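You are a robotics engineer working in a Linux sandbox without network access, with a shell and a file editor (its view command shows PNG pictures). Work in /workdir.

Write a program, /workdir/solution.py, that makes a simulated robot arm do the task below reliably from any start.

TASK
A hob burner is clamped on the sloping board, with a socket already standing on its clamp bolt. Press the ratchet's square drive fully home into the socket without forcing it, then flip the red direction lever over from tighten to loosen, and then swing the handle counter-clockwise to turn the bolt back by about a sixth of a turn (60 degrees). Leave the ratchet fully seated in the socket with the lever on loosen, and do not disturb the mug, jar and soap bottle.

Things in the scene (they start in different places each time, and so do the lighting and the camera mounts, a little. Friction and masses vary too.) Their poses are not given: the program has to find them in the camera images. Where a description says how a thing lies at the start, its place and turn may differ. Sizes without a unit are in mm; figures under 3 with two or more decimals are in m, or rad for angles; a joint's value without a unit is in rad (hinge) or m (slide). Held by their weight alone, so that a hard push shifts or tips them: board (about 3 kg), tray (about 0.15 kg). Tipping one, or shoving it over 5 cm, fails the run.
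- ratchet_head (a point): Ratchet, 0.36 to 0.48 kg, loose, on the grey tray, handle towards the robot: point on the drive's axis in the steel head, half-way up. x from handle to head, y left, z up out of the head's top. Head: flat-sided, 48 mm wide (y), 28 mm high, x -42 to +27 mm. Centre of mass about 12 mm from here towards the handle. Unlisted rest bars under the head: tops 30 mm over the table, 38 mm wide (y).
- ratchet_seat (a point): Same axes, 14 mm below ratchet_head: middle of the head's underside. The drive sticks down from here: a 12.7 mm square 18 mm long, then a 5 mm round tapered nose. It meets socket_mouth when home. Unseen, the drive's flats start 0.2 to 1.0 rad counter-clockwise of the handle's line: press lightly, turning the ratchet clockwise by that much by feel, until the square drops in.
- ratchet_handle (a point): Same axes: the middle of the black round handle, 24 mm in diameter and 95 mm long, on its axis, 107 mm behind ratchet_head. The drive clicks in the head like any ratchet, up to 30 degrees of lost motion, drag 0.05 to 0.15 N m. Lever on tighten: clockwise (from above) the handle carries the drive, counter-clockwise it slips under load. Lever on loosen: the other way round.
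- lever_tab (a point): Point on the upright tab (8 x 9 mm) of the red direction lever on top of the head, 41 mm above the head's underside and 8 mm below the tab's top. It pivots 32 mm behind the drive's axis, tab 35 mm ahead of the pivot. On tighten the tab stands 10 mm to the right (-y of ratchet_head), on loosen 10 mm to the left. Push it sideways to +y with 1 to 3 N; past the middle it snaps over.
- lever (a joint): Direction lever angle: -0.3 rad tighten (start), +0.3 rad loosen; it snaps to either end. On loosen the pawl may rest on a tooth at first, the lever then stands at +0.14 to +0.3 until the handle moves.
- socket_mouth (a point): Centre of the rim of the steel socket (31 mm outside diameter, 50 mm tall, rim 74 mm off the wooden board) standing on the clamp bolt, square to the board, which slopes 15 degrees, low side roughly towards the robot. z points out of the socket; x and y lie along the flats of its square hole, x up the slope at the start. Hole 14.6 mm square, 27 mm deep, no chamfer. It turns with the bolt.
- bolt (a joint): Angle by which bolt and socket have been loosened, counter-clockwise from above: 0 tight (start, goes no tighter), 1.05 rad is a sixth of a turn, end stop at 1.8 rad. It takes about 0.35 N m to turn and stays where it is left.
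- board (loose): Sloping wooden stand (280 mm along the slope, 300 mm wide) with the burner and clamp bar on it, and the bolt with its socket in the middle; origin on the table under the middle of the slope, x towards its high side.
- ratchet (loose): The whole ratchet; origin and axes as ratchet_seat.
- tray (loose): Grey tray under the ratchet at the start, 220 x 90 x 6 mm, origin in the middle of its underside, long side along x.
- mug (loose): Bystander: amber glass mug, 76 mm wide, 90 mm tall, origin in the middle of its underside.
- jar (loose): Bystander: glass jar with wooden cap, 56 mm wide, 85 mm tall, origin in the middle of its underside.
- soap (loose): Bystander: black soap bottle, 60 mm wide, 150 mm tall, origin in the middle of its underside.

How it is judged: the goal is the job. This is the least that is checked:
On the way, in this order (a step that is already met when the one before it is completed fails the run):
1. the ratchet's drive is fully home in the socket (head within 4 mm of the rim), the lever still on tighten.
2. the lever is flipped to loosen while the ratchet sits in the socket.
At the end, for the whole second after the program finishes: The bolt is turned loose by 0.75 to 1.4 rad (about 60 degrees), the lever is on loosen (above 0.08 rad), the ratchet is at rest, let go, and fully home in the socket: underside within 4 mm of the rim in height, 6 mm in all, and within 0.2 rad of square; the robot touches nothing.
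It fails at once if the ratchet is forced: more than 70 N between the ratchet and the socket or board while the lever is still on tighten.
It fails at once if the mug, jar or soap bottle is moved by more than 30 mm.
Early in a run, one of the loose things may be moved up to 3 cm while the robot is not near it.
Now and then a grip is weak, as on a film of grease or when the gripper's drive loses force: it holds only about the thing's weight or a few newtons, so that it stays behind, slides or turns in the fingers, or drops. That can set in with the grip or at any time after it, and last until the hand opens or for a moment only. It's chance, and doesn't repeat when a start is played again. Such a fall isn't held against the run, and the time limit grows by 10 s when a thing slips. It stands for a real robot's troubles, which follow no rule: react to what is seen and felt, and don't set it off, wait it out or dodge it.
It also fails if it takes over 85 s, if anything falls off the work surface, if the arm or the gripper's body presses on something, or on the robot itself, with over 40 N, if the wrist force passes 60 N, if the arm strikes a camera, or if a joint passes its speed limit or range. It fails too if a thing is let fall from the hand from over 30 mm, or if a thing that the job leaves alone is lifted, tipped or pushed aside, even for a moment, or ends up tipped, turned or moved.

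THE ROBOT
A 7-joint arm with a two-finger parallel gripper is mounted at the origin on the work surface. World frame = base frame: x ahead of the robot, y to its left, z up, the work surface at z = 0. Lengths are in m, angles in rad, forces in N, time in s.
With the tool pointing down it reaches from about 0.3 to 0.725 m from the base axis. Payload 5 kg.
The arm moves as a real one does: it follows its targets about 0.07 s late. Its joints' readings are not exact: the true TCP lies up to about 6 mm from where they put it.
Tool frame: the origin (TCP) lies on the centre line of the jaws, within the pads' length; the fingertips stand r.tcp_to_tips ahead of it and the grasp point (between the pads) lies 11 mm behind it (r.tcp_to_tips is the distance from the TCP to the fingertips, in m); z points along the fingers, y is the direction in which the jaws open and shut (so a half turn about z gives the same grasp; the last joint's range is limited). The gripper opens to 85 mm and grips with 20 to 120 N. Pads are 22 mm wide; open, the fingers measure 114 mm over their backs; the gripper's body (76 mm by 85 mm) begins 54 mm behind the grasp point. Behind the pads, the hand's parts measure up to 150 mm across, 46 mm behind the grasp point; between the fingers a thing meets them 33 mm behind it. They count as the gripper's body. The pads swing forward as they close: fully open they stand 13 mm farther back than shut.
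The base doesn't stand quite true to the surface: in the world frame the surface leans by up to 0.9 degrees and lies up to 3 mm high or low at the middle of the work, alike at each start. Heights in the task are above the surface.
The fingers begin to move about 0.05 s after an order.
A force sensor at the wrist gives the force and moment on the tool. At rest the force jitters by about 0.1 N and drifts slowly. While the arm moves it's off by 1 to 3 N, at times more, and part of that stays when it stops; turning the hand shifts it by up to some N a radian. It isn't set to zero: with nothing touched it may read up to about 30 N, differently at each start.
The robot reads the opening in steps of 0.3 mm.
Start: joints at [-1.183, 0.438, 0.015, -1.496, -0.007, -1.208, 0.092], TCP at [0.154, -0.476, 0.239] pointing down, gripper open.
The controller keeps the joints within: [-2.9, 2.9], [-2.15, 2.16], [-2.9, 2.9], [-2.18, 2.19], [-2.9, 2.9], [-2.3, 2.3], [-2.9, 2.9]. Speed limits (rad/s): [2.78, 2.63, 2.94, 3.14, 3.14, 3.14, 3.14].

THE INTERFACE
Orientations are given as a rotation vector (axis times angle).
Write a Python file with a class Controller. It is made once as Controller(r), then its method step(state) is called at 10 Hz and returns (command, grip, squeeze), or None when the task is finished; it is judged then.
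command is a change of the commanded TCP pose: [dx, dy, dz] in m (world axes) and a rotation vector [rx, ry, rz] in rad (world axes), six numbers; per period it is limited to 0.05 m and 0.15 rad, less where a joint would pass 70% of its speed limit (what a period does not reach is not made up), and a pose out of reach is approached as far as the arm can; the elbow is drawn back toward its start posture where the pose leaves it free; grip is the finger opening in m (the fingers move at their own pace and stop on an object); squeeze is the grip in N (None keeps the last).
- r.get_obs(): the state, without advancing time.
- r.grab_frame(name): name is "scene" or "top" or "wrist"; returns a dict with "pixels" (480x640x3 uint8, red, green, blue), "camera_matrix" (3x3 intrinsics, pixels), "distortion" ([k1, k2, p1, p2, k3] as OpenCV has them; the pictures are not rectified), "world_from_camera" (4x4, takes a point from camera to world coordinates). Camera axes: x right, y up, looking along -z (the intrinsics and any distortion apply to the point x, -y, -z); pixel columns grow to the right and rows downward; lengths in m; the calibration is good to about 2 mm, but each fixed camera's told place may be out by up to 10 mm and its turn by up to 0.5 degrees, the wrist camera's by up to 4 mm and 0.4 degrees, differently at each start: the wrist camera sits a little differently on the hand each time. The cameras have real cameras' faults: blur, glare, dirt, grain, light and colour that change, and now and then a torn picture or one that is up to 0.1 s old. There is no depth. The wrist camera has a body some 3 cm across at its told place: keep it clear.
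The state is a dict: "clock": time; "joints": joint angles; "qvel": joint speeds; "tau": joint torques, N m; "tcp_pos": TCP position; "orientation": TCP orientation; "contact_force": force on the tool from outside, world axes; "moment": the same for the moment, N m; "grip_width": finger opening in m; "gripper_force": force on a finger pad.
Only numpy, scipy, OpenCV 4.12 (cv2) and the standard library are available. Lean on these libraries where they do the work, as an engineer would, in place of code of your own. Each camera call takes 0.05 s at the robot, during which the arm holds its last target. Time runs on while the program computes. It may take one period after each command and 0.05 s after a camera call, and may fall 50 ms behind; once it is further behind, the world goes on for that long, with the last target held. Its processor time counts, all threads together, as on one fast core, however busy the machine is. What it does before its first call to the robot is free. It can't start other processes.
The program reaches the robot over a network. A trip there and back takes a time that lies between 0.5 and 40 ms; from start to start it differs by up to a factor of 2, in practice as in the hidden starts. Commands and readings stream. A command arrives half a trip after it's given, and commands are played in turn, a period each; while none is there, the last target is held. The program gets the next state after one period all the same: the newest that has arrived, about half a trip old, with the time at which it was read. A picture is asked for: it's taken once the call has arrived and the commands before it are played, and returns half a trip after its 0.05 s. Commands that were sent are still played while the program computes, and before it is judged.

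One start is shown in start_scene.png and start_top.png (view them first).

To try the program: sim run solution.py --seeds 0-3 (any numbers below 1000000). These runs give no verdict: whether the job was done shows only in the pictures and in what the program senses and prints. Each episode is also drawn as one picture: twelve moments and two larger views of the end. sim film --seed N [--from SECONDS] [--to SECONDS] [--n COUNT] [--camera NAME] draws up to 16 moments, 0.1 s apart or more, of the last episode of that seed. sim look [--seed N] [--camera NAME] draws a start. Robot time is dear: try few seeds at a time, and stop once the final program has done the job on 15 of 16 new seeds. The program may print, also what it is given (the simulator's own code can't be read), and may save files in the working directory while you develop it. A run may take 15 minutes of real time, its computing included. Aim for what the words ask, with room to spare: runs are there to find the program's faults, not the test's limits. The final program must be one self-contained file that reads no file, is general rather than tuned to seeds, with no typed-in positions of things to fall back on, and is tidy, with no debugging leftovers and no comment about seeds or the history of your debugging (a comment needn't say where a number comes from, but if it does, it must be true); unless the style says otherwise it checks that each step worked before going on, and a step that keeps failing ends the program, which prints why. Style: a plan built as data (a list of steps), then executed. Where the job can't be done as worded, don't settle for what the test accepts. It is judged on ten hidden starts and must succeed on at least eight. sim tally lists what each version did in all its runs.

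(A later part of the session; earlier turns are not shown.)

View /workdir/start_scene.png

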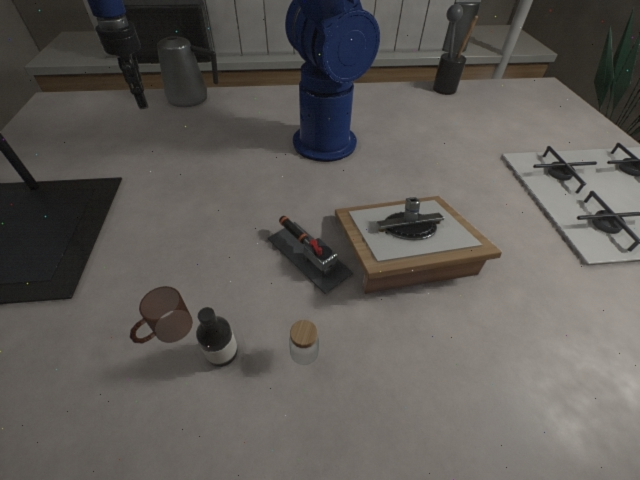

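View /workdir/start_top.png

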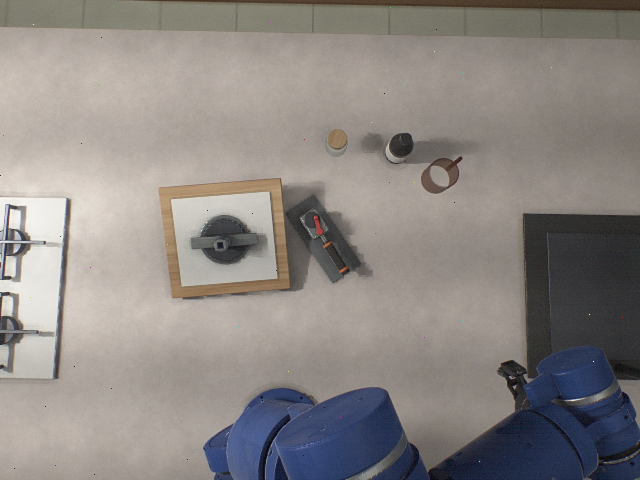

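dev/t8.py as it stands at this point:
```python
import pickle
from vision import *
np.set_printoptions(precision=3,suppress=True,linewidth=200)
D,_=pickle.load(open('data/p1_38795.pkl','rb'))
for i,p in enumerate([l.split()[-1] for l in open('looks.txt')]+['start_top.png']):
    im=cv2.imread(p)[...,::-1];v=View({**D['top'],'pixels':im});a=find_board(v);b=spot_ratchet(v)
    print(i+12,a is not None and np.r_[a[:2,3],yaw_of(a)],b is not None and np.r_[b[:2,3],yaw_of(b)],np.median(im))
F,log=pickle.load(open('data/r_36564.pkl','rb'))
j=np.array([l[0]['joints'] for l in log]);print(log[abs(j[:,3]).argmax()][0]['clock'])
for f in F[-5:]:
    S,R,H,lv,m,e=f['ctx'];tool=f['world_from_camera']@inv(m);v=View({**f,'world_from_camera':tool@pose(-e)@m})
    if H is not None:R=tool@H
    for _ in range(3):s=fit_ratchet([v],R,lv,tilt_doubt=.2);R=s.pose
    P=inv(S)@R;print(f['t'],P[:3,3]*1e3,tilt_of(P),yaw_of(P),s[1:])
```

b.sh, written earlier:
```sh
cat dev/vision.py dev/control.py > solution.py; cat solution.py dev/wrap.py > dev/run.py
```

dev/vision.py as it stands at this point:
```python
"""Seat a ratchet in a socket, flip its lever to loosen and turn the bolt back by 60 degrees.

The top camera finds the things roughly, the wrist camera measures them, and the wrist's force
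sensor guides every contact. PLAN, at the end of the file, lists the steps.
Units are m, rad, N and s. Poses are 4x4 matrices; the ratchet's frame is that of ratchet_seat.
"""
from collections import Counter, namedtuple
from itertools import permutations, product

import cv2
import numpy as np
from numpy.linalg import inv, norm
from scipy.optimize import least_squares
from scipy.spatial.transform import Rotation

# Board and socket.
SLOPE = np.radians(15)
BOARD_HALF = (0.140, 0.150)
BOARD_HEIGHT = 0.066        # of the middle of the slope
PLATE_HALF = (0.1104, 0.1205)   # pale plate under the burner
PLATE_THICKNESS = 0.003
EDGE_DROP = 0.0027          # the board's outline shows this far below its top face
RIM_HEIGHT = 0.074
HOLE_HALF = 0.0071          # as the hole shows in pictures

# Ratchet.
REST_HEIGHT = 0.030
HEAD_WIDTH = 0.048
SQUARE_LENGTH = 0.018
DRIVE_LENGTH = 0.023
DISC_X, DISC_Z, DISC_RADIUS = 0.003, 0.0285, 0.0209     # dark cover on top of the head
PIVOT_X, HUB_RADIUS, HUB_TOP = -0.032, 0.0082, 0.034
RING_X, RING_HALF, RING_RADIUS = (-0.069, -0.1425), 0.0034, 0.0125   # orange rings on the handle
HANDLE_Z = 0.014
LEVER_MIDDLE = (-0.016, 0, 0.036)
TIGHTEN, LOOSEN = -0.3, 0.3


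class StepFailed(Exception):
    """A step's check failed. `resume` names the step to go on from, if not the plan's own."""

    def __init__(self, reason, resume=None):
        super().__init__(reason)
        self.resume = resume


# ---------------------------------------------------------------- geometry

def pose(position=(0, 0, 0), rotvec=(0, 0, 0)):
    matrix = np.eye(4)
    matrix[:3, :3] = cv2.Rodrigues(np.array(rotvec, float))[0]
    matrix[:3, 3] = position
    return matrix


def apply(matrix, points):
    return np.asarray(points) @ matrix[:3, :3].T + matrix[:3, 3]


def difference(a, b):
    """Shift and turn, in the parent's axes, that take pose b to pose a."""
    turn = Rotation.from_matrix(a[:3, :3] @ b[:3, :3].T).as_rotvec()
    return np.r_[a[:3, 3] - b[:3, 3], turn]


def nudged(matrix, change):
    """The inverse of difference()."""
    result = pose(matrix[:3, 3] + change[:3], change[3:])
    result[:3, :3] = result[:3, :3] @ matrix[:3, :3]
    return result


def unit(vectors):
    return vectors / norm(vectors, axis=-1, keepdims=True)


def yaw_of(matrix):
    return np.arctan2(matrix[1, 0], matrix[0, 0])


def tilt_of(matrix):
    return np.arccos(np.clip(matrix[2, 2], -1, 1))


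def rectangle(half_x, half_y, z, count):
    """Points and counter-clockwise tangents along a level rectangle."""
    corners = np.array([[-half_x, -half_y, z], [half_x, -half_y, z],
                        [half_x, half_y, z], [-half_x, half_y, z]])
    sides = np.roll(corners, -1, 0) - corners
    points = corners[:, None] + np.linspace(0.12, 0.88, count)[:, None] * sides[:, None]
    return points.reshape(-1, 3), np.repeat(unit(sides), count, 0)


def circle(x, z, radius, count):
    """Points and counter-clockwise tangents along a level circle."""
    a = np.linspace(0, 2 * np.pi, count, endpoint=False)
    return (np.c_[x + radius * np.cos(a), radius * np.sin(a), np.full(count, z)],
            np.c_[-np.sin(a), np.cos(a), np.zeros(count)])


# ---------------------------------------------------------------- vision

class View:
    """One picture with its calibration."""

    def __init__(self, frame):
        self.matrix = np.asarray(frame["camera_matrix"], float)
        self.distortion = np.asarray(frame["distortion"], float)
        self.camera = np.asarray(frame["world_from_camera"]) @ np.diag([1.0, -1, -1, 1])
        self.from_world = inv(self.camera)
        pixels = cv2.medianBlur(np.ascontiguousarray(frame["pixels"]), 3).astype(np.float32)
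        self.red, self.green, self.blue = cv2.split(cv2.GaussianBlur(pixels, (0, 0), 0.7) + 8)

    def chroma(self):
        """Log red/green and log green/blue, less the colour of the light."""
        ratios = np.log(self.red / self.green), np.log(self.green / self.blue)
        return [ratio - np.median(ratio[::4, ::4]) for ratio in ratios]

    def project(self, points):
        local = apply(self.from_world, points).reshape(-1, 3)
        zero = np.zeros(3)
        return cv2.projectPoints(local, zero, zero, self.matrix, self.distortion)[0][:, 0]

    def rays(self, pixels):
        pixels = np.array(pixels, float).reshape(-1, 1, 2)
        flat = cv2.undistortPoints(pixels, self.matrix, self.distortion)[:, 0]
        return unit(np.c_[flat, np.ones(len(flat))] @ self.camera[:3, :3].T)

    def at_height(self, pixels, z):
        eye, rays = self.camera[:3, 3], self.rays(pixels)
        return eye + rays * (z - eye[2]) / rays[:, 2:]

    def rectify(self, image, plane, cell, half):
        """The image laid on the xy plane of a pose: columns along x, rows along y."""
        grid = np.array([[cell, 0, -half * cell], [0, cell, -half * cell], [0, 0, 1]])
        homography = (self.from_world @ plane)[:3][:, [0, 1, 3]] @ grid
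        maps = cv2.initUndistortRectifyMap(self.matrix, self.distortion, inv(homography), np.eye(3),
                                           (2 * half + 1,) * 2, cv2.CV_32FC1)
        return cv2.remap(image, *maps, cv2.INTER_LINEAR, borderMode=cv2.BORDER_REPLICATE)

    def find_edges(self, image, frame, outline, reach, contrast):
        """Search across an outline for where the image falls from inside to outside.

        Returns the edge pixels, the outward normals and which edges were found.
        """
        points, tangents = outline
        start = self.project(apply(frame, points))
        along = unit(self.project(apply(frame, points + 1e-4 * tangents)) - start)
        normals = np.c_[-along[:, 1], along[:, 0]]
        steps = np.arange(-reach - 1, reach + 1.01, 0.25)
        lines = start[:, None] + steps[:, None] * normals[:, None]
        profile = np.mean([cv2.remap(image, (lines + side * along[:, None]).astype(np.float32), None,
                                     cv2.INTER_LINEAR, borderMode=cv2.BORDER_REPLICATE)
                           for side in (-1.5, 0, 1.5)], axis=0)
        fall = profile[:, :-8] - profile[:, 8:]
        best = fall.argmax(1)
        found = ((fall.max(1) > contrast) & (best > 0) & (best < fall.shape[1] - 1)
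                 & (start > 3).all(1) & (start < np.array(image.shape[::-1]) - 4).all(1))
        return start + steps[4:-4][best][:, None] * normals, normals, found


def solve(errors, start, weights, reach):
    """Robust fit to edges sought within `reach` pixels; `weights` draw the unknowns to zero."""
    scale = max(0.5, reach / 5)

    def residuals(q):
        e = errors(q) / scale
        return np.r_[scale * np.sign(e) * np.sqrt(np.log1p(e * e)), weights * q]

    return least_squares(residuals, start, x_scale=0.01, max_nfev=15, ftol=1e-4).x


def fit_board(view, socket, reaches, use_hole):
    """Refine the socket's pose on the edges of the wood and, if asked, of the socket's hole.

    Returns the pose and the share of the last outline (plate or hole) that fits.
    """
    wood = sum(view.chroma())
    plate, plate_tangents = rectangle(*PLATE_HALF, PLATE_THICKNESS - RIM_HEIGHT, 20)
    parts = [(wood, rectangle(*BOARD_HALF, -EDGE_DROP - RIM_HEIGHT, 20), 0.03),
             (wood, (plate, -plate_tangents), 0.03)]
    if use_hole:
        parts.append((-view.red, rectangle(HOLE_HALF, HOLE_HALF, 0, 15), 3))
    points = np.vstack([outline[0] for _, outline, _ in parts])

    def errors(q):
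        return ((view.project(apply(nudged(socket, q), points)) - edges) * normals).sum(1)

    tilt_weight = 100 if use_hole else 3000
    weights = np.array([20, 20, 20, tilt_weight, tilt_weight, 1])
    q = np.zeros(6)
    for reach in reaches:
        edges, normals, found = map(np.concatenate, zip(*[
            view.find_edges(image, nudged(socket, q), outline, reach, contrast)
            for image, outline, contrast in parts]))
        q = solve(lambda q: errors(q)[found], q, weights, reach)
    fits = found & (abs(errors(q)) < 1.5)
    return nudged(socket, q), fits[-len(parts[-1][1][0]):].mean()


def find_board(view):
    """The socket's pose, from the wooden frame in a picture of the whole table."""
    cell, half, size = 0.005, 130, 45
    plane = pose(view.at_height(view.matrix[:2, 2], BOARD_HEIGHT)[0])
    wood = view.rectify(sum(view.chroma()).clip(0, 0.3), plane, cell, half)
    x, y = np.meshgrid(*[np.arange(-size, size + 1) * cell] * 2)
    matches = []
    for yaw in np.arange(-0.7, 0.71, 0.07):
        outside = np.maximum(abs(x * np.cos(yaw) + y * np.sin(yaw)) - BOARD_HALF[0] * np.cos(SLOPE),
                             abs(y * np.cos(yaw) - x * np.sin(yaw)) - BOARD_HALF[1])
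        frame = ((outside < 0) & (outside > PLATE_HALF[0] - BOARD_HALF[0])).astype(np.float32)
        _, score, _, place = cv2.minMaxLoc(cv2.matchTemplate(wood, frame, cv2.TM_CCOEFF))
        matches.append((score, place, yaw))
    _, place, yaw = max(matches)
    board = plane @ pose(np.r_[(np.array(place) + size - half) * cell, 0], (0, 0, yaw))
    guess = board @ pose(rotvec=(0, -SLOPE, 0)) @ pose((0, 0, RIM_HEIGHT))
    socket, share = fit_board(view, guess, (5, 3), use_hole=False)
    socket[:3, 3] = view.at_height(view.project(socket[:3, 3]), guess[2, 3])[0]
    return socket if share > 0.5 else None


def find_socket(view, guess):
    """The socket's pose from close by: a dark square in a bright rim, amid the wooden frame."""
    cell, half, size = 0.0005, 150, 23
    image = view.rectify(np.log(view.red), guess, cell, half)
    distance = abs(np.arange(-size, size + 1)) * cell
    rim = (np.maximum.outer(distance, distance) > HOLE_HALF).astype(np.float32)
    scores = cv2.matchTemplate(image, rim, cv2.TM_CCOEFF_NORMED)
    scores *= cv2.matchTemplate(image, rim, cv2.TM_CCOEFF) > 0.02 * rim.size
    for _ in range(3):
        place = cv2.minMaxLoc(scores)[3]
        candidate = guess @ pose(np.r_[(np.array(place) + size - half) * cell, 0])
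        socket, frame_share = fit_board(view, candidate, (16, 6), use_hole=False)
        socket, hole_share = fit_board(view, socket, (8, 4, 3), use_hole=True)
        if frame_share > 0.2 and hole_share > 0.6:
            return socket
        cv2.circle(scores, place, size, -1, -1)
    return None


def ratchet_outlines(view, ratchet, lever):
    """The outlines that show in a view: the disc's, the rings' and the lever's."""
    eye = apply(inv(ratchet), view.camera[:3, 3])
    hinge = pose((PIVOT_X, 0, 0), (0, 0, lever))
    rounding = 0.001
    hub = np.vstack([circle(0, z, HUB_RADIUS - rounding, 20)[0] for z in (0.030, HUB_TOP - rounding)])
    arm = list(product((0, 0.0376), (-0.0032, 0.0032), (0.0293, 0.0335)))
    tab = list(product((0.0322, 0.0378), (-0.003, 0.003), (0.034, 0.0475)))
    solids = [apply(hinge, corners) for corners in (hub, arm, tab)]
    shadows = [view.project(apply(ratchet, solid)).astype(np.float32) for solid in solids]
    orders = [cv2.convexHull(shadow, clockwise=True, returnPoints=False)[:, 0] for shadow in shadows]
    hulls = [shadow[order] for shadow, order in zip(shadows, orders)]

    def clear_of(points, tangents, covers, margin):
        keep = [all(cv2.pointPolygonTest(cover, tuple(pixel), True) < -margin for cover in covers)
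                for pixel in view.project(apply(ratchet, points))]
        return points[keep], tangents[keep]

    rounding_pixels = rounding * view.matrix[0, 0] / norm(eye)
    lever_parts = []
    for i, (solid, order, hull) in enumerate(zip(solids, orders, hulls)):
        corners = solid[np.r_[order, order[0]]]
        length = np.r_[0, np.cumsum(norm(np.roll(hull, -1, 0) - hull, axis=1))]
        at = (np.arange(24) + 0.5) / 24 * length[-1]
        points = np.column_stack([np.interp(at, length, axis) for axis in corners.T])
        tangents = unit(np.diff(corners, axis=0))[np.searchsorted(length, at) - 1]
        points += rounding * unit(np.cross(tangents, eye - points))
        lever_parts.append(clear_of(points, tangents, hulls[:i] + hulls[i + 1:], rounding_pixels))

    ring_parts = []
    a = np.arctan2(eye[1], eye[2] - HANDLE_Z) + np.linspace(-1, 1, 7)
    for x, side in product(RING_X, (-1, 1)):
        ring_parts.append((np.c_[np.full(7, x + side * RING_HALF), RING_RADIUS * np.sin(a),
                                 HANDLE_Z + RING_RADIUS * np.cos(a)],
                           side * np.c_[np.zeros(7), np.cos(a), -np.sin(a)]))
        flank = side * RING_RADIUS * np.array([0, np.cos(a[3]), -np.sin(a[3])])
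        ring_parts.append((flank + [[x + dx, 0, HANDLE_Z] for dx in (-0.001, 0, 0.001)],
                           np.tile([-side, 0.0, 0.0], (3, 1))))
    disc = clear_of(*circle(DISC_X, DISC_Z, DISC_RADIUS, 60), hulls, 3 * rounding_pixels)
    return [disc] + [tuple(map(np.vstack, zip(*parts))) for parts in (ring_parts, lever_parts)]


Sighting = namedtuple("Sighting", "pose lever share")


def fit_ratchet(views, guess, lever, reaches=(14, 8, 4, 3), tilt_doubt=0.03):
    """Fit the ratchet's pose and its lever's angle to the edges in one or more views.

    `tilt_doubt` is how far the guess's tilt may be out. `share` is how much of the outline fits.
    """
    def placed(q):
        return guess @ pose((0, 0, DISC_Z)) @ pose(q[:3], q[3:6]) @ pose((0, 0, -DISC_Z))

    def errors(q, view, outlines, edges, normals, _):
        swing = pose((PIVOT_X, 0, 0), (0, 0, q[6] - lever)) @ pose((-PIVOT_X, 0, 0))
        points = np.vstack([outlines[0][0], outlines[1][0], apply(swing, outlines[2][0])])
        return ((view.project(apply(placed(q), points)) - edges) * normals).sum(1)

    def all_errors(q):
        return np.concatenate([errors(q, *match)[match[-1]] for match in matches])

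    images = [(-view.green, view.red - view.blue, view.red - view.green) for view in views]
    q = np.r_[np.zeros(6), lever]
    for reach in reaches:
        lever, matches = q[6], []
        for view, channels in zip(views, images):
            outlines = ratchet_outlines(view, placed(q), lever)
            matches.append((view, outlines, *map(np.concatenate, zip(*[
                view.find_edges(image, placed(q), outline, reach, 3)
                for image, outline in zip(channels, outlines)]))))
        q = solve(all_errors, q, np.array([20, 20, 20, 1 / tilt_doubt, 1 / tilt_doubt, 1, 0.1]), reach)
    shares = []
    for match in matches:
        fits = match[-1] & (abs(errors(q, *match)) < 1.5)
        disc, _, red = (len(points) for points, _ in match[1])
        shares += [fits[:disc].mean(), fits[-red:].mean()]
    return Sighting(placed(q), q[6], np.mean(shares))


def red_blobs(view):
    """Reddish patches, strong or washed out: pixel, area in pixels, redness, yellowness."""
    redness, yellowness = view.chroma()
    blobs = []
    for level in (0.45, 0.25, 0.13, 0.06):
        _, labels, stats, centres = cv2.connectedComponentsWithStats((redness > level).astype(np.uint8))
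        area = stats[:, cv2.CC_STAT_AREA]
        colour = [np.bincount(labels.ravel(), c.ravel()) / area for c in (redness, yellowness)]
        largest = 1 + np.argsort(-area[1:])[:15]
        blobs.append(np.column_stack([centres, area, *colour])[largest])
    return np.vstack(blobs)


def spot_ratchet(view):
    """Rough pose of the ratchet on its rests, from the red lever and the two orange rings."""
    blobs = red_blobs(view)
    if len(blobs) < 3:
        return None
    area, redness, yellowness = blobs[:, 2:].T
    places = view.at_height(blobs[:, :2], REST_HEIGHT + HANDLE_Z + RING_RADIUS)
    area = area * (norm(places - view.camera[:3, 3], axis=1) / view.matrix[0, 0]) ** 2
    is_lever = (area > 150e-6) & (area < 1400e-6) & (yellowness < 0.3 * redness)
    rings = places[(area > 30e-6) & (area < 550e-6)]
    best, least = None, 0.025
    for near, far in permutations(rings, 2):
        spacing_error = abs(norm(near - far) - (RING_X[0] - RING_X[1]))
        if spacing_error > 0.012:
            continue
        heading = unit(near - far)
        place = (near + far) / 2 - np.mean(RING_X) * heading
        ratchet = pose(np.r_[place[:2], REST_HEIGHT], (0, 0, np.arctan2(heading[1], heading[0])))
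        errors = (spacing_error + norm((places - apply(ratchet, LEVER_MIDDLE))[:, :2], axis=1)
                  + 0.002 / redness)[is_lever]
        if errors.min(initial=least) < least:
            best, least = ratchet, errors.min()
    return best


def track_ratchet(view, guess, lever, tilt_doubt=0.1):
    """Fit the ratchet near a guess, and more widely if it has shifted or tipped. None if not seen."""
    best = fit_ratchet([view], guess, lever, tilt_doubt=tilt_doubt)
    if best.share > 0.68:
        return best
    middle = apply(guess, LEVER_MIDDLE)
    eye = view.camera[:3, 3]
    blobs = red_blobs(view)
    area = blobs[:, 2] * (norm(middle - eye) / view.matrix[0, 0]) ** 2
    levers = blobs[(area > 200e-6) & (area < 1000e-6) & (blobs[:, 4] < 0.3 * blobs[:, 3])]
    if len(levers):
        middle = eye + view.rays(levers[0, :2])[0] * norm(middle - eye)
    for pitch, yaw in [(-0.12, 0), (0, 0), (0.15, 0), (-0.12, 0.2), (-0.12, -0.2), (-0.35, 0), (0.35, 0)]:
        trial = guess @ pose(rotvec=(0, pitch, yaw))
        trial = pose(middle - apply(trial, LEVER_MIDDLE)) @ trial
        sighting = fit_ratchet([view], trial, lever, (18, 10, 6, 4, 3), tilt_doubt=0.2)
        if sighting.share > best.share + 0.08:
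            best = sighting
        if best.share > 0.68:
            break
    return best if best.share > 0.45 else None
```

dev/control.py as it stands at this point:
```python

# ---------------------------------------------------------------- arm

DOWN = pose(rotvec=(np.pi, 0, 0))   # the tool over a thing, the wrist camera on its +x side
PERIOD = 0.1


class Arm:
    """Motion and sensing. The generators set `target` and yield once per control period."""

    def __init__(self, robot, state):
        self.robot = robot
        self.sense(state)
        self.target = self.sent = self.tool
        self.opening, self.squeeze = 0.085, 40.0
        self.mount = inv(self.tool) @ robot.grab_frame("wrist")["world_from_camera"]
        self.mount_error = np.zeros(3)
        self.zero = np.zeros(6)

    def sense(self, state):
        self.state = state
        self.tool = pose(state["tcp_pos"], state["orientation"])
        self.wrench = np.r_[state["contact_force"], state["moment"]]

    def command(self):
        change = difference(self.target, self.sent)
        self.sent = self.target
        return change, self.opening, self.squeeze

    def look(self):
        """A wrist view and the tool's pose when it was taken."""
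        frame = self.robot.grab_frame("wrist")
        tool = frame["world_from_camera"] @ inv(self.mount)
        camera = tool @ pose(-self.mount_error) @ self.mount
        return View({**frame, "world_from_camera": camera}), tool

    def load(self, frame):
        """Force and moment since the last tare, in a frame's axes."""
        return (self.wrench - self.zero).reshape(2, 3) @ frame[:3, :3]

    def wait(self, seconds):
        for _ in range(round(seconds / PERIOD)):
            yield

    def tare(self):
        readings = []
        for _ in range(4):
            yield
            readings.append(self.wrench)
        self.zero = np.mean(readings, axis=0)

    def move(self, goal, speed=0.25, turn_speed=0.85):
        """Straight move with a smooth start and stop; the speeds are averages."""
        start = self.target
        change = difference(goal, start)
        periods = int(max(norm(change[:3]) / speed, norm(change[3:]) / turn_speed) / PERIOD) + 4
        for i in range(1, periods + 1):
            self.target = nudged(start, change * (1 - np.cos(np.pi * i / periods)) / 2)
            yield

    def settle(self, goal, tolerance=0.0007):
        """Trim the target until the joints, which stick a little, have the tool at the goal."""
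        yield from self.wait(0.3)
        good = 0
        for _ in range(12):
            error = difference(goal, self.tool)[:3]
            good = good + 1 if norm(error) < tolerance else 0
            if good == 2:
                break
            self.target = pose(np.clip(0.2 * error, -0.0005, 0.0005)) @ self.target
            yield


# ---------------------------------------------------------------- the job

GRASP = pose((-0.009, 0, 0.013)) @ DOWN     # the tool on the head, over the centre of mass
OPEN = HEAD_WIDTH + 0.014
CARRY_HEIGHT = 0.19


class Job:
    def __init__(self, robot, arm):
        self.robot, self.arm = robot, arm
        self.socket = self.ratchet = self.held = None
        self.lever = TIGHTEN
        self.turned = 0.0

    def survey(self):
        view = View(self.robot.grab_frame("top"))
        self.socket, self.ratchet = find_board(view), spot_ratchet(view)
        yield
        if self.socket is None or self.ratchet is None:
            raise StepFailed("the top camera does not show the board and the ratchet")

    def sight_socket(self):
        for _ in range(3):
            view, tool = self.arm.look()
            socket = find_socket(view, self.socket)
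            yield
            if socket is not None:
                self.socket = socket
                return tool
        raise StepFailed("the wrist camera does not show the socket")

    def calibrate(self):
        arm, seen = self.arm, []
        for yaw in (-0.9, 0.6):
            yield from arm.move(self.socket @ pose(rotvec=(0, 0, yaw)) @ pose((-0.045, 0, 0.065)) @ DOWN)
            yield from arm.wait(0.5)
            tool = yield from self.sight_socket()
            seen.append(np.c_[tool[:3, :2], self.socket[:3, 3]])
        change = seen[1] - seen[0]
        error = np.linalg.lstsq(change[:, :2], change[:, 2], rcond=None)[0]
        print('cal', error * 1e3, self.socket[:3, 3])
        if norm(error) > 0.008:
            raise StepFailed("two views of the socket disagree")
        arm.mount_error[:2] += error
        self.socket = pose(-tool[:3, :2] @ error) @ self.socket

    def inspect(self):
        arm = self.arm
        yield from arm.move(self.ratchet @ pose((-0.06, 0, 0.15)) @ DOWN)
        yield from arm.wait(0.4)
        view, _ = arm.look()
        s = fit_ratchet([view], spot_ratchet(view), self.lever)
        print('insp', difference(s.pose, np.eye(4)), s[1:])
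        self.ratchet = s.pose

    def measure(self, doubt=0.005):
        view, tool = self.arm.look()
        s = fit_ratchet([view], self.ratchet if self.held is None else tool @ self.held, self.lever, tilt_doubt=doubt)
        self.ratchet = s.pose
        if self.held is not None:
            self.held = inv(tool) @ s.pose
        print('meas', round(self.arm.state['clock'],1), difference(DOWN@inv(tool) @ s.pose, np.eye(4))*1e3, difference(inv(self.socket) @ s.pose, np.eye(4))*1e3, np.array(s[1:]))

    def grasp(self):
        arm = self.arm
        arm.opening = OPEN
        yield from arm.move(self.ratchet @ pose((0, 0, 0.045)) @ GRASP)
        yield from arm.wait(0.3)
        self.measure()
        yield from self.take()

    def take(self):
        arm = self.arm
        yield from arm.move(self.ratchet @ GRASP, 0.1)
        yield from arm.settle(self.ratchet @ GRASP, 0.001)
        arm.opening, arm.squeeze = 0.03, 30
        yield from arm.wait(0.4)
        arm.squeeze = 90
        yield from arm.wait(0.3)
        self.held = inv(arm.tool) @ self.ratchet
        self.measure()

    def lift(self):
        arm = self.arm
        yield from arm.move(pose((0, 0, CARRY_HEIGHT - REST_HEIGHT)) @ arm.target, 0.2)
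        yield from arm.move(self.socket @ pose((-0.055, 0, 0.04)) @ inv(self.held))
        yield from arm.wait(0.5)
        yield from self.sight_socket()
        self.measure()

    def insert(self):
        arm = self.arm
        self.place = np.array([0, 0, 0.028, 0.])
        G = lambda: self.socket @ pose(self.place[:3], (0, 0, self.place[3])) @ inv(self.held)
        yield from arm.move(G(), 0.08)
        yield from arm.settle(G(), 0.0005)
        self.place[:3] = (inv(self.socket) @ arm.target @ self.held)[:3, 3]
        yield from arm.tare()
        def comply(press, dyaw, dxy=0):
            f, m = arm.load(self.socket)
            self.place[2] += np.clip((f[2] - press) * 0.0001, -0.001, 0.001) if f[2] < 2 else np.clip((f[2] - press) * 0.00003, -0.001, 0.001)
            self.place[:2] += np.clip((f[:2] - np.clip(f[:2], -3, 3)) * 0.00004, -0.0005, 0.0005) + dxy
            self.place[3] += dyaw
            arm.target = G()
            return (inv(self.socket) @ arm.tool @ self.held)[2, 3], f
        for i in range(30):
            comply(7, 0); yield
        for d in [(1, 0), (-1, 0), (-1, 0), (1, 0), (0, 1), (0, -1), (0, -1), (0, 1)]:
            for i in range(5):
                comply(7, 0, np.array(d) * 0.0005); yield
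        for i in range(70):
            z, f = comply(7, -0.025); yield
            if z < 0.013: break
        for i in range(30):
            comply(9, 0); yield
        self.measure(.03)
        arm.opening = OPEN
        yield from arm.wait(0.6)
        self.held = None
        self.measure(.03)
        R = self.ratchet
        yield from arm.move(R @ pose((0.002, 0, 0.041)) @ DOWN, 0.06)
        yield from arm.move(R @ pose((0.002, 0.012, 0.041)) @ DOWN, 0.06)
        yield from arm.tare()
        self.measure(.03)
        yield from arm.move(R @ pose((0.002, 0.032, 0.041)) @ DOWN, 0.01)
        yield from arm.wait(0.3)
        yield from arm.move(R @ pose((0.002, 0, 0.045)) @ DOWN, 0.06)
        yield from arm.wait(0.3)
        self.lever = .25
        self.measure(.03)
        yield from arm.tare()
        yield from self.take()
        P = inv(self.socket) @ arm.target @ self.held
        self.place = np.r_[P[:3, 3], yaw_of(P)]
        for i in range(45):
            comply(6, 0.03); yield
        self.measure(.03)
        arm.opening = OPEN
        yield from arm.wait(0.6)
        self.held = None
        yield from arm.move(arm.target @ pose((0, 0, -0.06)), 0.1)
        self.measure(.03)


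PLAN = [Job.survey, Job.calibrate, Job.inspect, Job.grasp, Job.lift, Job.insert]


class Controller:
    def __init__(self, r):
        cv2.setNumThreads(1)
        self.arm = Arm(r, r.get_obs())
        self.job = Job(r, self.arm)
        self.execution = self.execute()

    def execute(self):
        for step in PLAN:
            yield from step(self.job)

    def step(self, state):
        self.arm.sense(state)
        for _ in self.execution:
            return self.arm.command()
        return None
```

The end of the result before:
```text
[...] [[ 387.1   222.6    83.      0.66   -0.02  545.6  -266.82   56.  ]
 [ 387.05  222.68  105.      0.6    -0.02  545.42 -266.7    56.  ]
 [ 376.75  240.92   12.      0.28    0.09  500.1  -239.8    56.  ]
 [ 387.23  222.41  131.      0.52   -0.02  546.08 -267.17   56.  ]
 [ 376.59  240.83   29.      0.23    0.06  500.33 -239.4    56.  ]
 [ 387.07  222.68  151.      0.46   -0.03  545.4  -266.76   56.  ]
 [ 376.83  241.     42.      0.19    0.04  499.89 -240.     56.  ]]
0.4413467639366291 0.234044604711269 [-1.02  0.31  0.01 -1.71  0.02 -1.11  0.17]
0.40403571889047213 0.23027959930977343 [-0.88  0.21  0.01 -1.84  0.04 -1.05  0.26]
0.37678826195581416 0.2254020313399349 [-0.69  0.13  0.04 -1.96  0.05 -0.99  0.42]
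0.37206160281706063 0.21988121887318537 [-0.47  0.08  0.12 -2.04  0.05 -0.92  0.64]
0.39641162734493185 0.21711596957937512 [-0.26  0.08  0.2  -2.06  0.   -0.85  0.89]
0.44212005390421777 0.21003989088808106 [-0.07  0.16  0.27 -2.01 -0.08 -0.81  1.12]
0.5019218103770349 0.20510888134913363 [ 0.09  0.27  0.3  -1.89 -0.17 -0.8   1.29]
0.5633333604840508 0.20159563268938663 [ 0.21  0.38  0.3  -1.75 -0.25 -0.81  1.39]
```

```bash
cd /workdir; python3 - <<'E'
s=open('dev/vision.py').read()
s=s.replace("[:15]\n","[:60]\n").replace("    rings = places[(area > 30e-6) & (area < 550e-6)]\n","    by_lever = (norm(places[:, None] - places[is_lever], axis=2) < 0.15).any(1)\n    rings = places[by_lever & (area > 30e-6) & (area < 550e-6)]\n")
open('dev/vision.py','w').write(s)
E
python3 dev/t8.py | cut -c1-60 | head -31 | paste - - -
cat > dev/control.py <<'E'

# ---------------------------------------------------------------- arm

PERIOD = 0.1
DOWN = pose(rotvec=(np.pi, 0, 0))   # the tool over a thing, the wrist camera on the thing's +x side
NEAREST_VIEW = 0.45                 # the elbow's range ends a little nearer to the base


class Arm:
    """Motion and sensing. The generators set `target` and yield once per control period."""

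    def __init__(self, robot):
        self.robot = robot
        self.sense(robot.get_obs())
        self.target = self.sent = self.tool
        self.opening, self.squeeze = 0.085, 20
        self.mount = inv(self.tool) @ robot.grab_frame("wrist")["world_from_camera"]
        self.mount_error = np.zeros(3)
        self.zero = self.wrench

    def sense(self, state):
        self.clock = state["clock"]
        self.width = state["grip_width"]
        self.tool = pose(state["tcp_pos"], state["orientation"])
        self.wrench = np.r_[state["contact_force"], state["moment"]]

    def command(self):
        change = difference(self.target, self.sent)
        self.sent = self.target
        return change, self.opening, self.squeeze

    def look(self):
        """A wrist view and the tool's pose when it was taken."""
        frame = self.robot.grab_frame("wrist")
        tool = frame["world_from_camera"] @ inv(self.mount)
        camera = tool @ pose(-self.mount_error) @ self.mount
        return View({**frame, "world_from_camera": camera}), tool

    def load(self, frame):
        """Force and moment since the last tare, in a frame's axes."""
        return (self.wrench - self.zero).reshape(2, 3) @ frame[:3, :3]

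    def wait(self, seconds):
        for _ in range(round(seconds / PERIOD)):
            yield

    def tare(self):
        readings = []
        for _ in range(4):
            yield
            readings.append(self.wrench)
        self.zero = np.mean(readings, axis=0)

    def move(self, goal, speed=0.28, turn_speed=0.85, around_base=False):
        """Move with a smooth start and stop, straight or in an arc. The speeds are averages."""
        start = self.target
        change = difference(goal, start)
        periods = int(max(norm(change[:3]) / speed, norm(change[3:]) / turn_speed) / PERIOD) + 4
        for i in range(1, periods + 1):
            part = (1 - np.cos(np.pi * i / periods)) / 2
            self.target = nudged(start, change * part)
            if around_base:
                radius = (1 - part) * norm(start[:2, 3]) + part * norm(goal[:2, 3])
                self.target[:2, 3] = radius * unit(self.target[:2, 3])
            yield

    def travel(self, goal, nearest=0.0):
        """Go through free space, to no less than `nearest` from the base, and come to rest."""
        goal = goal.copy()
        goal[:2, 3] *= max(1, nearest / norm(goal[:2, 3]))
        yield from self.move(goal, around_base=True)
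        yield from self.wait(0.5)
        if norm(difference(goal, self.tool)[:3]) > 0.007:   # a limit has cut the commands short
            print('RESYNC')
            self.target = self.sent = self.tool


# ---------------------------------------------------------------- the job

GRASP = pose((-0.009, 0, 0.013)) @ DOWN     # the tool on the head, near the centre of mass
OPEN, SHUT = HEAD_WIDTH + 0.016, HEAD_WIDTH - 0.02
CARRY_HEIGHT = 0.19
PRESS = 6.0                                 # between ratchet and socket
SIXTH_TURN = np.pi / 3
DRIVING_TORQUE = 0.24                       # between the ratchet's drag and the bolt's resistance
TAB_HEIGHT = 0.042                          # of the TCP over the seat, to push the tab


class Job:
    """What is known of the scene, and the plan's actions. Each action checks its own outcome."""

    def __init__(self, robot, arm):
        self.robot, self.arm = robot, arm
        self.socket = None      # socket_mouth as at the start
        self.ratchet = None     # as last seen
        self.rest = None        # the ratchet on its tray
        self.held = None        # the ratchet in the tool's frame, while gripped
        self.aim = None         # x, y, z and yaw of the held ratchet, in the socket's frame
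        self.lever = TIGHTEN
        self.turned = 0.0       # the bolt's angle
        self.weight = 4.1
        self.touches = self.sweeps = 0

    # ---- seeing

    def sight_socket(self, viewpoint):
        """Measure the socket from a viewpoint in its frame. Returns the tool's pose, or None."""
        yield from self.arm.travel(self.socket @ viewpoint @ DOWN, NEAREST_VIEW)
        for _ in range(2):
            view, tool = self.arm.look()
            socket = find_socket(view, self.socket)
            if socket is not None:
                print('  sock', difference(socket, self.socket) * 1e3)
                self.socket = socket
                return tool
            yield
        return None

    def sight_ratchet(self, levers=None):
        """Measure the ratchet, in the hand or just under it, trying each given lever angle."""
        for _ in range(3):
            view, tool = self.arm.look()
            guess = self.ratchet if self.held is None else tool @ self.held
            sightings = [track_ratchet(view, guess, lever) for lever in levers or [self.lever]]
            sighting = max(filter(None, sightings), key=lambda s: s.share, default=None)
            if sighting:
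                break
        else:
            raise StepFailed("the wrist camera has lost the ratchet")
        if self.held is not None and tilt_of(inv(guess) @ sighting.pose) < 0.05:
            sighting = fit_ratchet([view], guess, sighting.lever, tilt_doubt=0.002, start=sighting.pose)
        self.ratchet, self.lever = sighting.pose, sighting.lever
        if self.held is not None:
            self.held = inv(tool) @ self.ratchet
        P = self.in_socket(); print('  see %.1f' % self.arm.clock, (difference(DOWN @ inv(tool) @ self.ratchet, np.eye(4)) * 1e3).round(1), (P[:3, 3] * 1e3).round(1), np.r_[tilt_of(P), yaw_of(P)], np.array(sighting[1:]))

    def in_socket(self):
        """The ratchet's pose in the socket's frame."""
        return inv(self.socket) @ (self.ratchet if self.held is None else self.arm.tool @ self.held)

    def check_home(self):
        place = self.in_socket()
        if abs(place[2, 3]) > 0.0045 or norm(place[:2, 3]) > 0.008:
            raise StepFailed("the ratchet is not home in the socket")

    # ---- feeling

    def steer(self):
        ratchet = self.socket @ pose(self.aim[:3], (0, 0, self.aim[3]))
        return ratchet @ inv(self.held)

    def comply(self, turn=0.0, sink=0.0003, press=PRESS):
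        """One period of turning about the socket, pressing lightly and giving way sideways.

        Returns the force along the socket and the torque with which it resists turning left.
        """
        force, _ = self.arm.load(self.socket)
        if norm(force) > 45:
            self.aim[2] += 0.002
        sideways = force[:2] - np.clip(force[:2], -2.5, 2.5)
        self.aim[:2] += np.clip(5e-5 * sideways, -0.0004, 0.0004)
        self.aim[2] += -sink if force[2] < min(2, press - 2) else min(4e-5 * (force[2] - press), 0.0015)
        self.aim[2] = max(self.aim[2], self.in_socket()[2, 3] - 0.003)
        self.aim[3] += turn
        self.arm.target = self.steer()
        yield
        force, moment = self.arm.load(self.socket)
        sensor = apply(inv(self.socket) @ self.arm.tool, (0, 0, -0.17))
        return force[2], -(moment + np.cross(sensor, force))[2]

    def turn_to(self, yaw):
        """Turn the handle the way in which the ratchet clicks."""
        speed = 0.0
        while abs(yaw - self.aim[3]) > 0.005:
            left = yaw - self.aim[3]
            speed = min(speed + 0.015, 0.05, max(abs(left) / 2, 0.01), abs(left))
            yield from self.comply(np.sign(left) * speed)

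    def close_on_head(self):
        self.arm.opening, self.arm.squeeze = SHUT, 20
        yield from self.arm.wait(0.5)
        if abs(self.arm.width - HEAD_WIDTH) > 0.005:
            self.arm.opening = OPEN
            yield from self.arm.wait(0.4)
            yield from self.arm.move(self.arm.target @ pose((0, 0, -0.05)), 0.1)
            raise StepFailed("the fingers did not close on the head")
        self.held = inv(self.arm.tool) @ self.ratchet

    def let_go(self):
        self.ratchet, self.held = self.arm.tool @ self.held, None
        self.arm.squeeze = 20
        yield
        for opening in np.linspace(HEAD_WIDTH, OPEN, 4):
            self.arm.opening = opening
            yield
        yield

    # ---- the steps

    def survey(self):
        for camera in ("top", "scene"):
            if self.socket is None or self.ratchet is None:
                view = View(self.robot.grab_frame(camera))
                self.socket = find_board(view) if self.socket is None else self.socket
                self.ratchet = spot_ratchet(view) if self.ratchet is None else self.ratchet
        yield
        if self.socket is None or self.ratchet is None:
            raise StepFailed("the fixed cameras do not show both board and ratchet")

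    def calibrate(self):
        """The socket seems to move as the hand turns, by the error in the wrist camera's place."""
        seen = []
        for yaw in (-0.9, 0.6):
            tool = yield from self.sight_socket(pose(rotvec=(0, 0, yaw)) @ pose((-0.04, 0, 0.06)))
            if tool is None:
                raise StepFailed("the wrist camera does not show the socket")
            seen.append(np.c_[tool[:3, :2], self.socket[:3, 3]])
        change = seen[1] - seen[0]
        error = np.linalg.lstsq(change[:, :2], change[:, 2], rcond=None)[0]
        print('  cal', error * 1e3, self.socket[:3, 3] * 1e3)
        if norm(error) > 0.008:
            raise StepFailed("two views of the socket disagree")
        self.arm.mount_error[:2] += error
        self.socket = pose(-tool[:3, :2] @ error) @ self.socket

    def inspect(self):
        arm = self.arm
        yield from arm.travel(self.ratchet @ pose((-0.06, 0, 0.15)) @ DOWN)
        view, _ = arm.look()
        guess = spot_ratchet(view)
        sighting = track_ratchet(view, self.ratchet if guess is None else guess, self.lever)
        if sighting is None:
            raise StepFailed("the wrist camera does not show the ratchet")
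        print('  insp', difference(sighting.pose, np.eye(4)) * 1e3, np.array(sighting[1:]))
        self.ratchet = self.rest = sighting.pose

    def grasp(self):
        arm = self.arm
        arm.opening = OPEN
        yield from arm.move(self.ratchet @ pose((0, 0, 0.045)) @ GRASP)
        yield from arm.wait(0.3)
        self.sight_ratchet()
        yield from arm.move(self.ratchet @ GRASP, 0.1)
        yield from arm.wait(0.2)
        yield from self.close_on_head()

    def lift(self):
        arm = self.arm
        yield from arm.move(pose((0, 0, 0.004)) @ arm.target)
        arm.squeeze = 100
        yield from arm.move(pose((0, 0, 0.012)) @ arm.target)
        self.sight_ratchet()
        yield from arm.move(pose((0, 0, CARRY_HEIGHT - self.ratchet[2, 3])) @ arm.target, 0.2)
        self.sight_ratchet()

    def carry(self):
        for viewpoint in [(-0.05, -0.02, 0.05), (-0.03, -0.07, 0.08), (-0.03, 0.07, 0.08)]:
            if (yield from self.sight_socket(pose(viewpoint))) is not None:
                self.sight_ratchet()
                return
        raise StepFailed("the wrist camera does not show the socket")

    def touch(self):
        """Lower the nose into the hole until the square stands on the rim."""
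        offset = 0.004 * np.array([(0, 0), (1, 0), (-1, 0), (0, 1), (0, -1)][self.touches % 5])
        self.aim = np.r_[offset, DRIVE_LENGTH + 0.003, 0]
        yield from self.arm.move(self.steer(), 0.07)
        yield from self.arm.wait(0.2)
        yield from self.arm.tare()
        pressed = 0
        for _ in range(60):
            height = self.in_socket()[2, 3]
            if height < SQUARE_LENGTH - 0.003 or pressed and height < SQUARE_LENGTH + 0.002:
                print('  touch', self.in_socket()[:3, 3] * 1e3)
                return
            if pressed > 10:
                break
            force, _ = yield from self.comply(sink=0.0007 if self.aim[2] > SQUARE_LENGTH + 0.0015 else 0.0003)
            pressed += force > 3
        self.touches += 1
        yield from self.arm.move(self.arm.target @ pose((0, 0, -0.006)))
        raise StepFailed("the drive's nose has not found the hole")

    def find_flats(self):
        """Turn until the square drops in; each further sweep is made a little off the last."""
        if self.sweeps:
            self.aim[:2] += 0.0012 * np.array([(1, 1), (-2, 0), (0, -2), (2, 0), (-1, 1)][(self.sweeps - 1) % 5])
        way = -1 if self.aim[3] > -0.6 else 1
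        heights = [self.in_socket()[2, 3]]
        force = PRESS
        for _ in range(120):
            force, torque = yield from self.comply(way * (0.028 if force > 2 else 0.012))
            height = self.in_socket()[2, 3]
            if height < min(np.median(heights) - 0.0015, SQUARE_LENGTH - 0.001):
                print('  drop', self.in_socket()[:3, 3] * 1e3, np.median(heights) * 1e3, self.aim[3], self.arm.load(self.socket)[0])
                return
            if force > 3:
                heights.append(height)
            if way * (self.aim[3] + 0.6) > 0.75 or abs(torque) > 0.3:
                break
        self.sweeps += 1
        raise StepFailed("the square has not dropped into the socket")

    def press_home(self):
        pressed = 0
        for i in range(70):
            wiggle = 0.012 * np.cos(i * np.pi / 4) if pressed else 0
            force, _ = yield from self.comply(wiggle, sink=0.001 if self.aim[2] > 0.0025 else 0.0003)
            pressed = pressed + 1 if force > 4 else 0
            if pressed >= 3 and self.in_socket()[2, 3] < 0.0025:
                break
        print('  home', self.aim[:3] * 1e3, self.arm.load(self.socket)[0])
        self.sight_ratchet()
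        self.check_home()

    def release(self):
        """Let go with the handle along the socket's flats, where the play lets it sag least."""
        if self.lever < 0 and self.aim[3] < 0 or self.lever > 0 and self.aim[3] > self.turned:
            yield from self.turn_to(self.turned)
        yield from self.let_go()
        yield from self.arm.move(self.arm.target @ pose((0, 0, -0.033)), 0.08)
        yield from self.arm.wait(0.2)
        yield from self.arm.tare()
        self.sight_ratchet()
        self.check_home()

    def flip(self):
        """Push the tab over with the inside of the right-hand finger."""
        arm = self.arm
        yaw = yaw_of(self.in_socket())
        middle = self.socket @ pose(rotvec=(0, 0, yaw))
        middle[:3, 3] = apply(self.ratchet, (0.003, 0, TAB_HEIGHT))

        def pad_at(y):
            return middle @ pose((0, y + OPEN / 2, 0)) @ DOWN

        yield from arm.move(pad_at(-0.018), 0.05)
        for y in np.arange(-0.017, 0.006, 0.0012):
            arm.target = pad_at(y)
            yield
            if arm.load(middle)[0][1] < -5:
                break
        yield
        print('  flip', y, arm.load(middle)[0])
        yield from arm.move(pad_at(-OPEN / 2), 0.07)
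        yield from arm.wait(0.2)
        self.sight_ratchet((TIGHTEN, 0.22))
        if self.lever < 0.1:
            raise StepFailed("the lever has not snapped over")

    def regrip(self):
        """Take the seated ratchet by the head again and stand it square on the rim."""
        arm = self.arm
        yield from arm.move(self.ratchet @ GRASP, 0.06)
        yield from arm.tare()
        yield from self.close_on_head()
        arm.zero[2] -= self.weight
        self.sight_ratchet()
        self.aim = np.array([0, 0, 0.0015, yaw_of(self.in_socket())])
        arm.squeeze = 70
        yield from arm.move(self.steer(), 0.03, 0.3)

    def swing(self):
        """Only the turning done against the bolt's resistance counts: the rest is lost motion."""
        start = yaw = yaw_of(self.in_socket())
        log = []
        while self.turned < SIXTH_TURN - 0.03:
            _, torque = yield from self.comply(0.035 if self.turned < SIXTH_TURN - 0.12 else 0.018)
            last, yaw = yaw, yaw_of(self.in_socket())
            log.append(torque)
            if torque > DRIVING_TORQUE:
                self.turned += yaw - last
            if yaw - start > SIXTH_TURN + 0.95:
                raise StepFailed("the handle does not carry the bolt")
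        print('  swing', np.r_[start, yaw], np.array(log))
        self.sight_ratchet()

    def withdraw(self):
        yield from self.arm.move(self.arm.target @ pose((-0.03, 0, -0.04)), 0.1)
        yield from self.arm.wait(0.4)
        self.sight_ratchet()
        self.check_home()


Step = namedtuple("Step", "name action tries")

PLAN = [
    Step("survey", Job.survey, 4),
    Step("calibrate", Job.calibrate, 3),
    Step("inspect", Job.inspect, 3),
    Step("grasp", Job.grasp, 3),
    Step("lift", Job.lift, 1),
    Step("carry", Job.carry, 1),
    Step("touch", Job.touch, 5),
    Step("find flats", Job.find_flats, 5),
    Step("press home", Job.press_home, 2),
    Step("release", Job.release, 1),
    Step("flip", Job.flip, 3),
    Step("regrip", Job.regrip, 2),
    Step("swing", Job.swing, 1),
    Step("leave", Job.release, 1),
    Step("withdraw", Job.withdraw, 1),
]


class Controller:
    def __init__(self, r):
        cv2.setNumThreads(1)
        self.arm = Arm(r)
        self.job = Job(r, self.arm)
        self.execution = self.execute()

    def execute(self):
        for step in PLAN:
            for _ in range(step.tries):
                try:
                    yield from step.action(self.job)
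                    break
                except StepFailed as failure:
                    print(f"{self.arm.clock:.1f} s, {step.name}: {failure}")
            else:
                return

    def step(self, state):
        self.arm.sense(state)
        for _ in self.execution:
            return self.arm.command()
        return None
E
python3 - <<'E'
s=open('dev/vision.py').read()
s=s.replace("tilt_doubt=0.03):","tilt_doubt=0.03, start=None):").replace("    q = np.r_[np.zeros(6), lever]\n","""    top = pose((0, 0, DISC_Z))
    offset = np.eye(4) if start is None else inv(guess @ top) @ start @ top
    q = np.r_[difference(offset, np.eye(4)), lever]
""")
open('dev/vision.py','w').write(s)
s=open('dev/control.py').read()
s=s.replace("""        arm.zero[2] -= self.weight
""","""        weight = np.array([0, 0, -self.weight])
        arm.zero = arm.zero + np.r_[weight, np.cross(0.17 * arm.tool[:3, 2], weight)]
""")
open('dev/control.py','w').write(s)
E
sh dev/b.sh; sim run dev/run.py --seeds 7-9
```

```text
12 [ 0.487  0.279 -0.182] [ 0.557 -0.216 -0.347] 170.0	13 [0.514 0.188 0.215] [ 0.534 -0.129  0.264] 129.0	14 [0.692 0.08  0.148] [ 0.647 -0.15   0.609] 145.0
15 [ 0.561  0.107 -0.254] [ 0.479 -0.347 -0.473] 145.0	16 [ 0.491  0.249 -0.065] [ 0.573 -0.239  0.575] 158.0	17 [ 0.623  0.154 -0.093] [ 0.515 -0.326  0.056] 151.0
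18 [ 0.694  0.125 -0.241] [ 0.557 -0.165  0.077] 203.0	19 [0.638 0.15  0.151] [ 0.586 -0.129  0.265] 127.0	20 [ 0.612  0.221 -0.002] [ 0.453 -0.302 -0.074] 149.0
21 [ 0.57   0.126 -0.203] [ 0.584 -0.199 -0.15 ] 137.0	22 [0.663 0.176 0.075] [ 0.504 -0.308  0.146] 136.0	23 [ 0.686  0.061 -0.201] [ 0.542 -0.223 -0.032] 135.0
24 [ 0.538  0.19  -0.032] [ 0.55  -0.306 -0.034] 111.0	25 [ 0.585  0.02  -0.05 ] [ 0.565 -0.212  0.527] 136.0	26 [ 0.707  0.061 -0.168] [ 0.527 -0.242 -0.376] 134.0
27 [ 0.71   0.063 -0.122] [ 0.541 -0.162 -0.446] 137.0	28 [ 0.565  0.1   -0.252] [ 0.58  -0.161  0.186] 104.0	29 [ 0.439  0.161 -0.105] [ 0.475 -0.295  0.12 ] 129.0
30 [ 0.525  0.173 -0.025] [ 0.467 -0.263 -0.302] 132.0	31 [ 0.601  0.167 -0.053] [ 0.562 -0.344 -0.57 ] 142.0	32 [ 0.677  0.219 -0.074] [ 0.532 -0.198 -0.238] 104.0
33 [ 0.562  0.173 -0.154] [ 0.631 -0.205 -0.051] 126.0	34 [0.547 0.142 0.042] [ 0.56  -0.232  0.265] 130.0	35 [0.59  0.265 0.233] [ 0.449 -0.268 -0.083] 135.0
36 [ 0.598  0.065 -0.078] [ 0.54  -0.154  0.141] 156.0	37 [0.535 0.118 0.106] [ 0.569 -0.334 -0.621] 187.0	38 [0.517 0.135 0.038] [ 0.518 -0.408 -0.393] 134.0
39 [ 0.661  0.063 -0.102] [ 0.563 -0.269 -0.436] 146.0	40 [ 0.533  0.11  -0.22 ] [ 0.537 -0.29  -0.332] 151.0	41 [ 0.62   0.242 -0.136] [ 0.575 -0.251 -0.362] 144.0
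42 [0.49  0.134 0.074] [ 0.553 -0.081  0.55 ] 145.0		
seed 7: ran (30.04 s)
  peaks (forces smoothed over 0.04 s; joint_speed as a share of its limit): {'wrist_N': 57.17, 'joint_speed': 0.37}
  printed:
    RESYNC
      sock [-10.29 -10.71   0.09   5.24  11.86  -1.21]
      sock [-1.68  0.15 -0.51 -4.44  1.87 -1.9 ]
      cal [-0.08 -1.29] [556.92 103.14 137.06]
      insp [ 628.61 -144.69   27.06    7.52   19.29  299.19] [-0.3   0.98]
      see 9.1 [ 11.6  -1.8 -53.6   6.6 -19.1  -2. ] [  42.9 -246.4 -122.4] [0.26 0.3 ] [-0.29  0.97]
      see 11.5 [  9.2  -0.6 -13.3  -1.4  -0.2  -7.4] [  43.3 -246.6 -112.4] [0.26 0.3 ] [-0.29  0.8 ]
      see 12.6 [  9.1  -0.7 -13.3  -1.3   0.1 -12.8] [  85.3 -246.    39.1] [0.25 0.29] [-0.28  0.77]
      sock [-0.19  0.07  0.14  1.59  0.54 -0.74]
      see 14.5 [  9.   -0.8 -13.4  -1.2   0.6 -15.1] [-39.1 -21.3  38.2] [ 0.   -0.02] [-0.28  0.71]
      touch [ 1.15  0.95 19.42]
      drop [ 0.91 -0.26 16.88] 19.5528035842609 -1.1480000000000008 [-3.13 -4.37  2.02]
      home [-0.42 -1.8   3.28] [-5.14  3.6  58.17]
      see 24.0 [  9.   -0.6 -13.2  -1.2   0.7   2.8] [ 1.1 -1.   1.7] [ 0.   -1.12] [-0.29  0.8 ]
      see 28.7 [   5.8   -3.6  -47.8  -17.7 -154.9 -234.7] [ 0.9 -3.4  5.8] [ 0.16 -0.24] [-0.27  0.79]
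    28.7 s, release: the ratchet is not home in the socket
    log 36131
seed 8: stopped at 23.96 s: the force at the wrist passed 60 N (23.96 s)
  peaks (forces smoothed over 0.04 s; joint_speed as a share of its limit): {'wrist_N': 62.41, 'joint_speed': 0.37}
  printed:
    RESYNC
      sock [14.68  2.65  0.89  2.54 11.6   1.34]
      sock [-1.55 -1.4  -0.44  0.16 -2.98 -1.95]
      cal [-1.04 -1.16] [551.24 202.48 137.93]
      insp [ 449.79 -325.98   26.49   27.46   17.43 -571.71] [-0.3   0.95]
      see 10.2 [ 11.3  -0.3 -55.1 -21.3 -12.5  -0.4] [-195.1 -509.9  -61.9] [ 0.27 -0.73] [-0.3   0.91]
      see 12.6 [  9.9  -0.1 -12.1   0.3  -3.4  -7.9] [-191.6 -509.   -47.4] [ 0.26 -0.73] [-0.3  0.9]
      see 13.8 [  9.7  -0.1 -12.4   0.4  -3.5  -8.2] [-152.4 -510.    96.4] [ 0.26 -0.73] [-0.3   0.84]
      sock [-0.05  0.12  0.13 -1.2   1.31  2.16]
      see 16.4 [  9.8  -0.3 -12.2   0.6  -3.4 -15.9] [-40.2 -20.4  38.4] [ 0.01 -0.02] [-0.3   0.75]
      touch [ 0.33  0.48 18.53]
      drop [-0.31  0.31 16.7 ] 18.452584166210393 -0.4640000000000002 [-0.92 -0.71  0.14]
      home [-0.53 -0.27  0.7 ] [-1.44 -0.73 10.47]
      see 23.6 [  9.7  -0.  -12.4   0.7  -3.4  -5.3] [-0.   0.7  0.7] [ 0.   -0.46] [-0.31  0.89]
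seed 9: ran (60.39 s, 0.22 s of it while the program computed)
  peaks (forces smoothed over 0.04 s; joint_speed as a share of its limit): {'wrist_N': 36.03, 'joint_speed': 0.35}
  printed:
      sock [ 8.04 -4.37 -1.45  0.34  9.11  3.86]
      sock [ 2.    1.01  0.09  5.65 -0.11  1.25]
      cal [0.76 1.42] [701.68  78.81 136.12]
      insp [ 502.46 -175.8    27.66   29.25   16.12  226.88] [-0.29  1.  ]
      see 9.6 [ 13.2  -0.  -53.8  -2.1 -25.1   4.7] [-248.3 -226.3  -43.2] [0.25 0.1 ] [-0.28  0.93]
      see 11.9 [  9.4  -0.4 -13.9  -0.9   0.7  -1. ] [-244.5 -227.7  -29.2] [0.25 0.09] [-0.28  0.78]
      see 13.1 [  9.2  -0.4 -14.1  -0.7   0.6   0.2] [-207.8 -226.4  112.3] [0.24 0.1 ] [-0.29  0.7 ]
      sock [-0.27  0.12  0.12 -2.84 -0.12  0.1 ]
      see 15.0 [  9.1  -0.4 -14.5  -0.6   0.6  -2. ] [-41.2 -21.2  36.7] [ 0. -0.] [-0.29  0.76]
      touch [-0.4  -0.78 18.58]
    23.8 s, find flats: the square has not dropped into the socket
      drop [ 1.31  1.46 16.73] 18.8361107441378 -1.2440000000000009 [-0.66 -3.06 29.41]
      home [0.78 0.93 6.47] [0.96 0.04 3.85]
      see 31.2 [  9.1  -0.4 -14.5  -0.7   1.1  -5.2] [ 0.8 -0.1  7.3] [ 0.  -1.2] [-0.29  0.91]
    31.2 s, press home: the ratchet is not home in the socket
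      home [-0.12  0.1  -1.84] [-3.38 -4.    7.42]
      see 37.7 [  9.1  -0.4 -14.4  -0.7   1.2  -4.5] [1.1 0.3 1.1] [ 0.   -1.18] [-0.29  0.92]
      see 42.4 [   5.8   -2.1  -48.2   25.  -148.9 -215. ] [-1.8 -2.2  2.9] [ 0.16 -0.22] [-0.26  0.88]
      flip 0.005799999999999993 [ 0.33 -0.43  0.22]
      see 46.4 [   2.9    4.2  -42.7  -11.6 -164.5    3.5] [-2.3 -1.4  2.9] [ 0.17 -0.21] [0.18 0.87]
      see 48.3 [  9.7  -0.8 -14.9   1.2   2.7  -5.1] [-2.1 -3.2  3. ] [ 0.17 -0.21] [0.18 0.7 ]
      swing [-0.21  1.47] [0.03 0.05 0.07 0.1  0.04 0.09 0.09 0.1  0.09 0.09 0.07 0.08 0.1  0.1  0.11 0.1  0.11 0.1  0.15 0.22 0.3  0.39 0.4  0.4  0.42 0.43 0.43 0.43 0.42 0.43 0.43 0.44 0.45 0.45 0.45 0.46 0.46 0.47 0.48
     0.48 0.47 0.48 0.47 0.47 0.47 0.49 0.49 0.48 0.49 0.49]
      see 54.3 [  9.3  -0.6 -15.9   1.2   2.6   4.3] [ 1.2 -1.2  1. ] [0.   1.48] [0.3  0.82]
      see 57.6 [   7.     0.8  -47.3  -27.5 -105.5   19.6] [-0.4 -2.7  2.1] [0.11 1.03] [0.3  0.95]
      see 59.0 [  37.2    0.9  -87.9  -43.9 -102.2   18. ] [-0.4 -3.3  1.5] [0.12 1.03] [0.3  0.96]
    log 38067
seed 7 drawn, picture: /workdir/pics/film_6_7.png
seed 8 drawn, picture: /workdir/pics/film_6_8.png
seed 9 drawn, picture: /workdir/pics/film_6_9.png
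3 run
```

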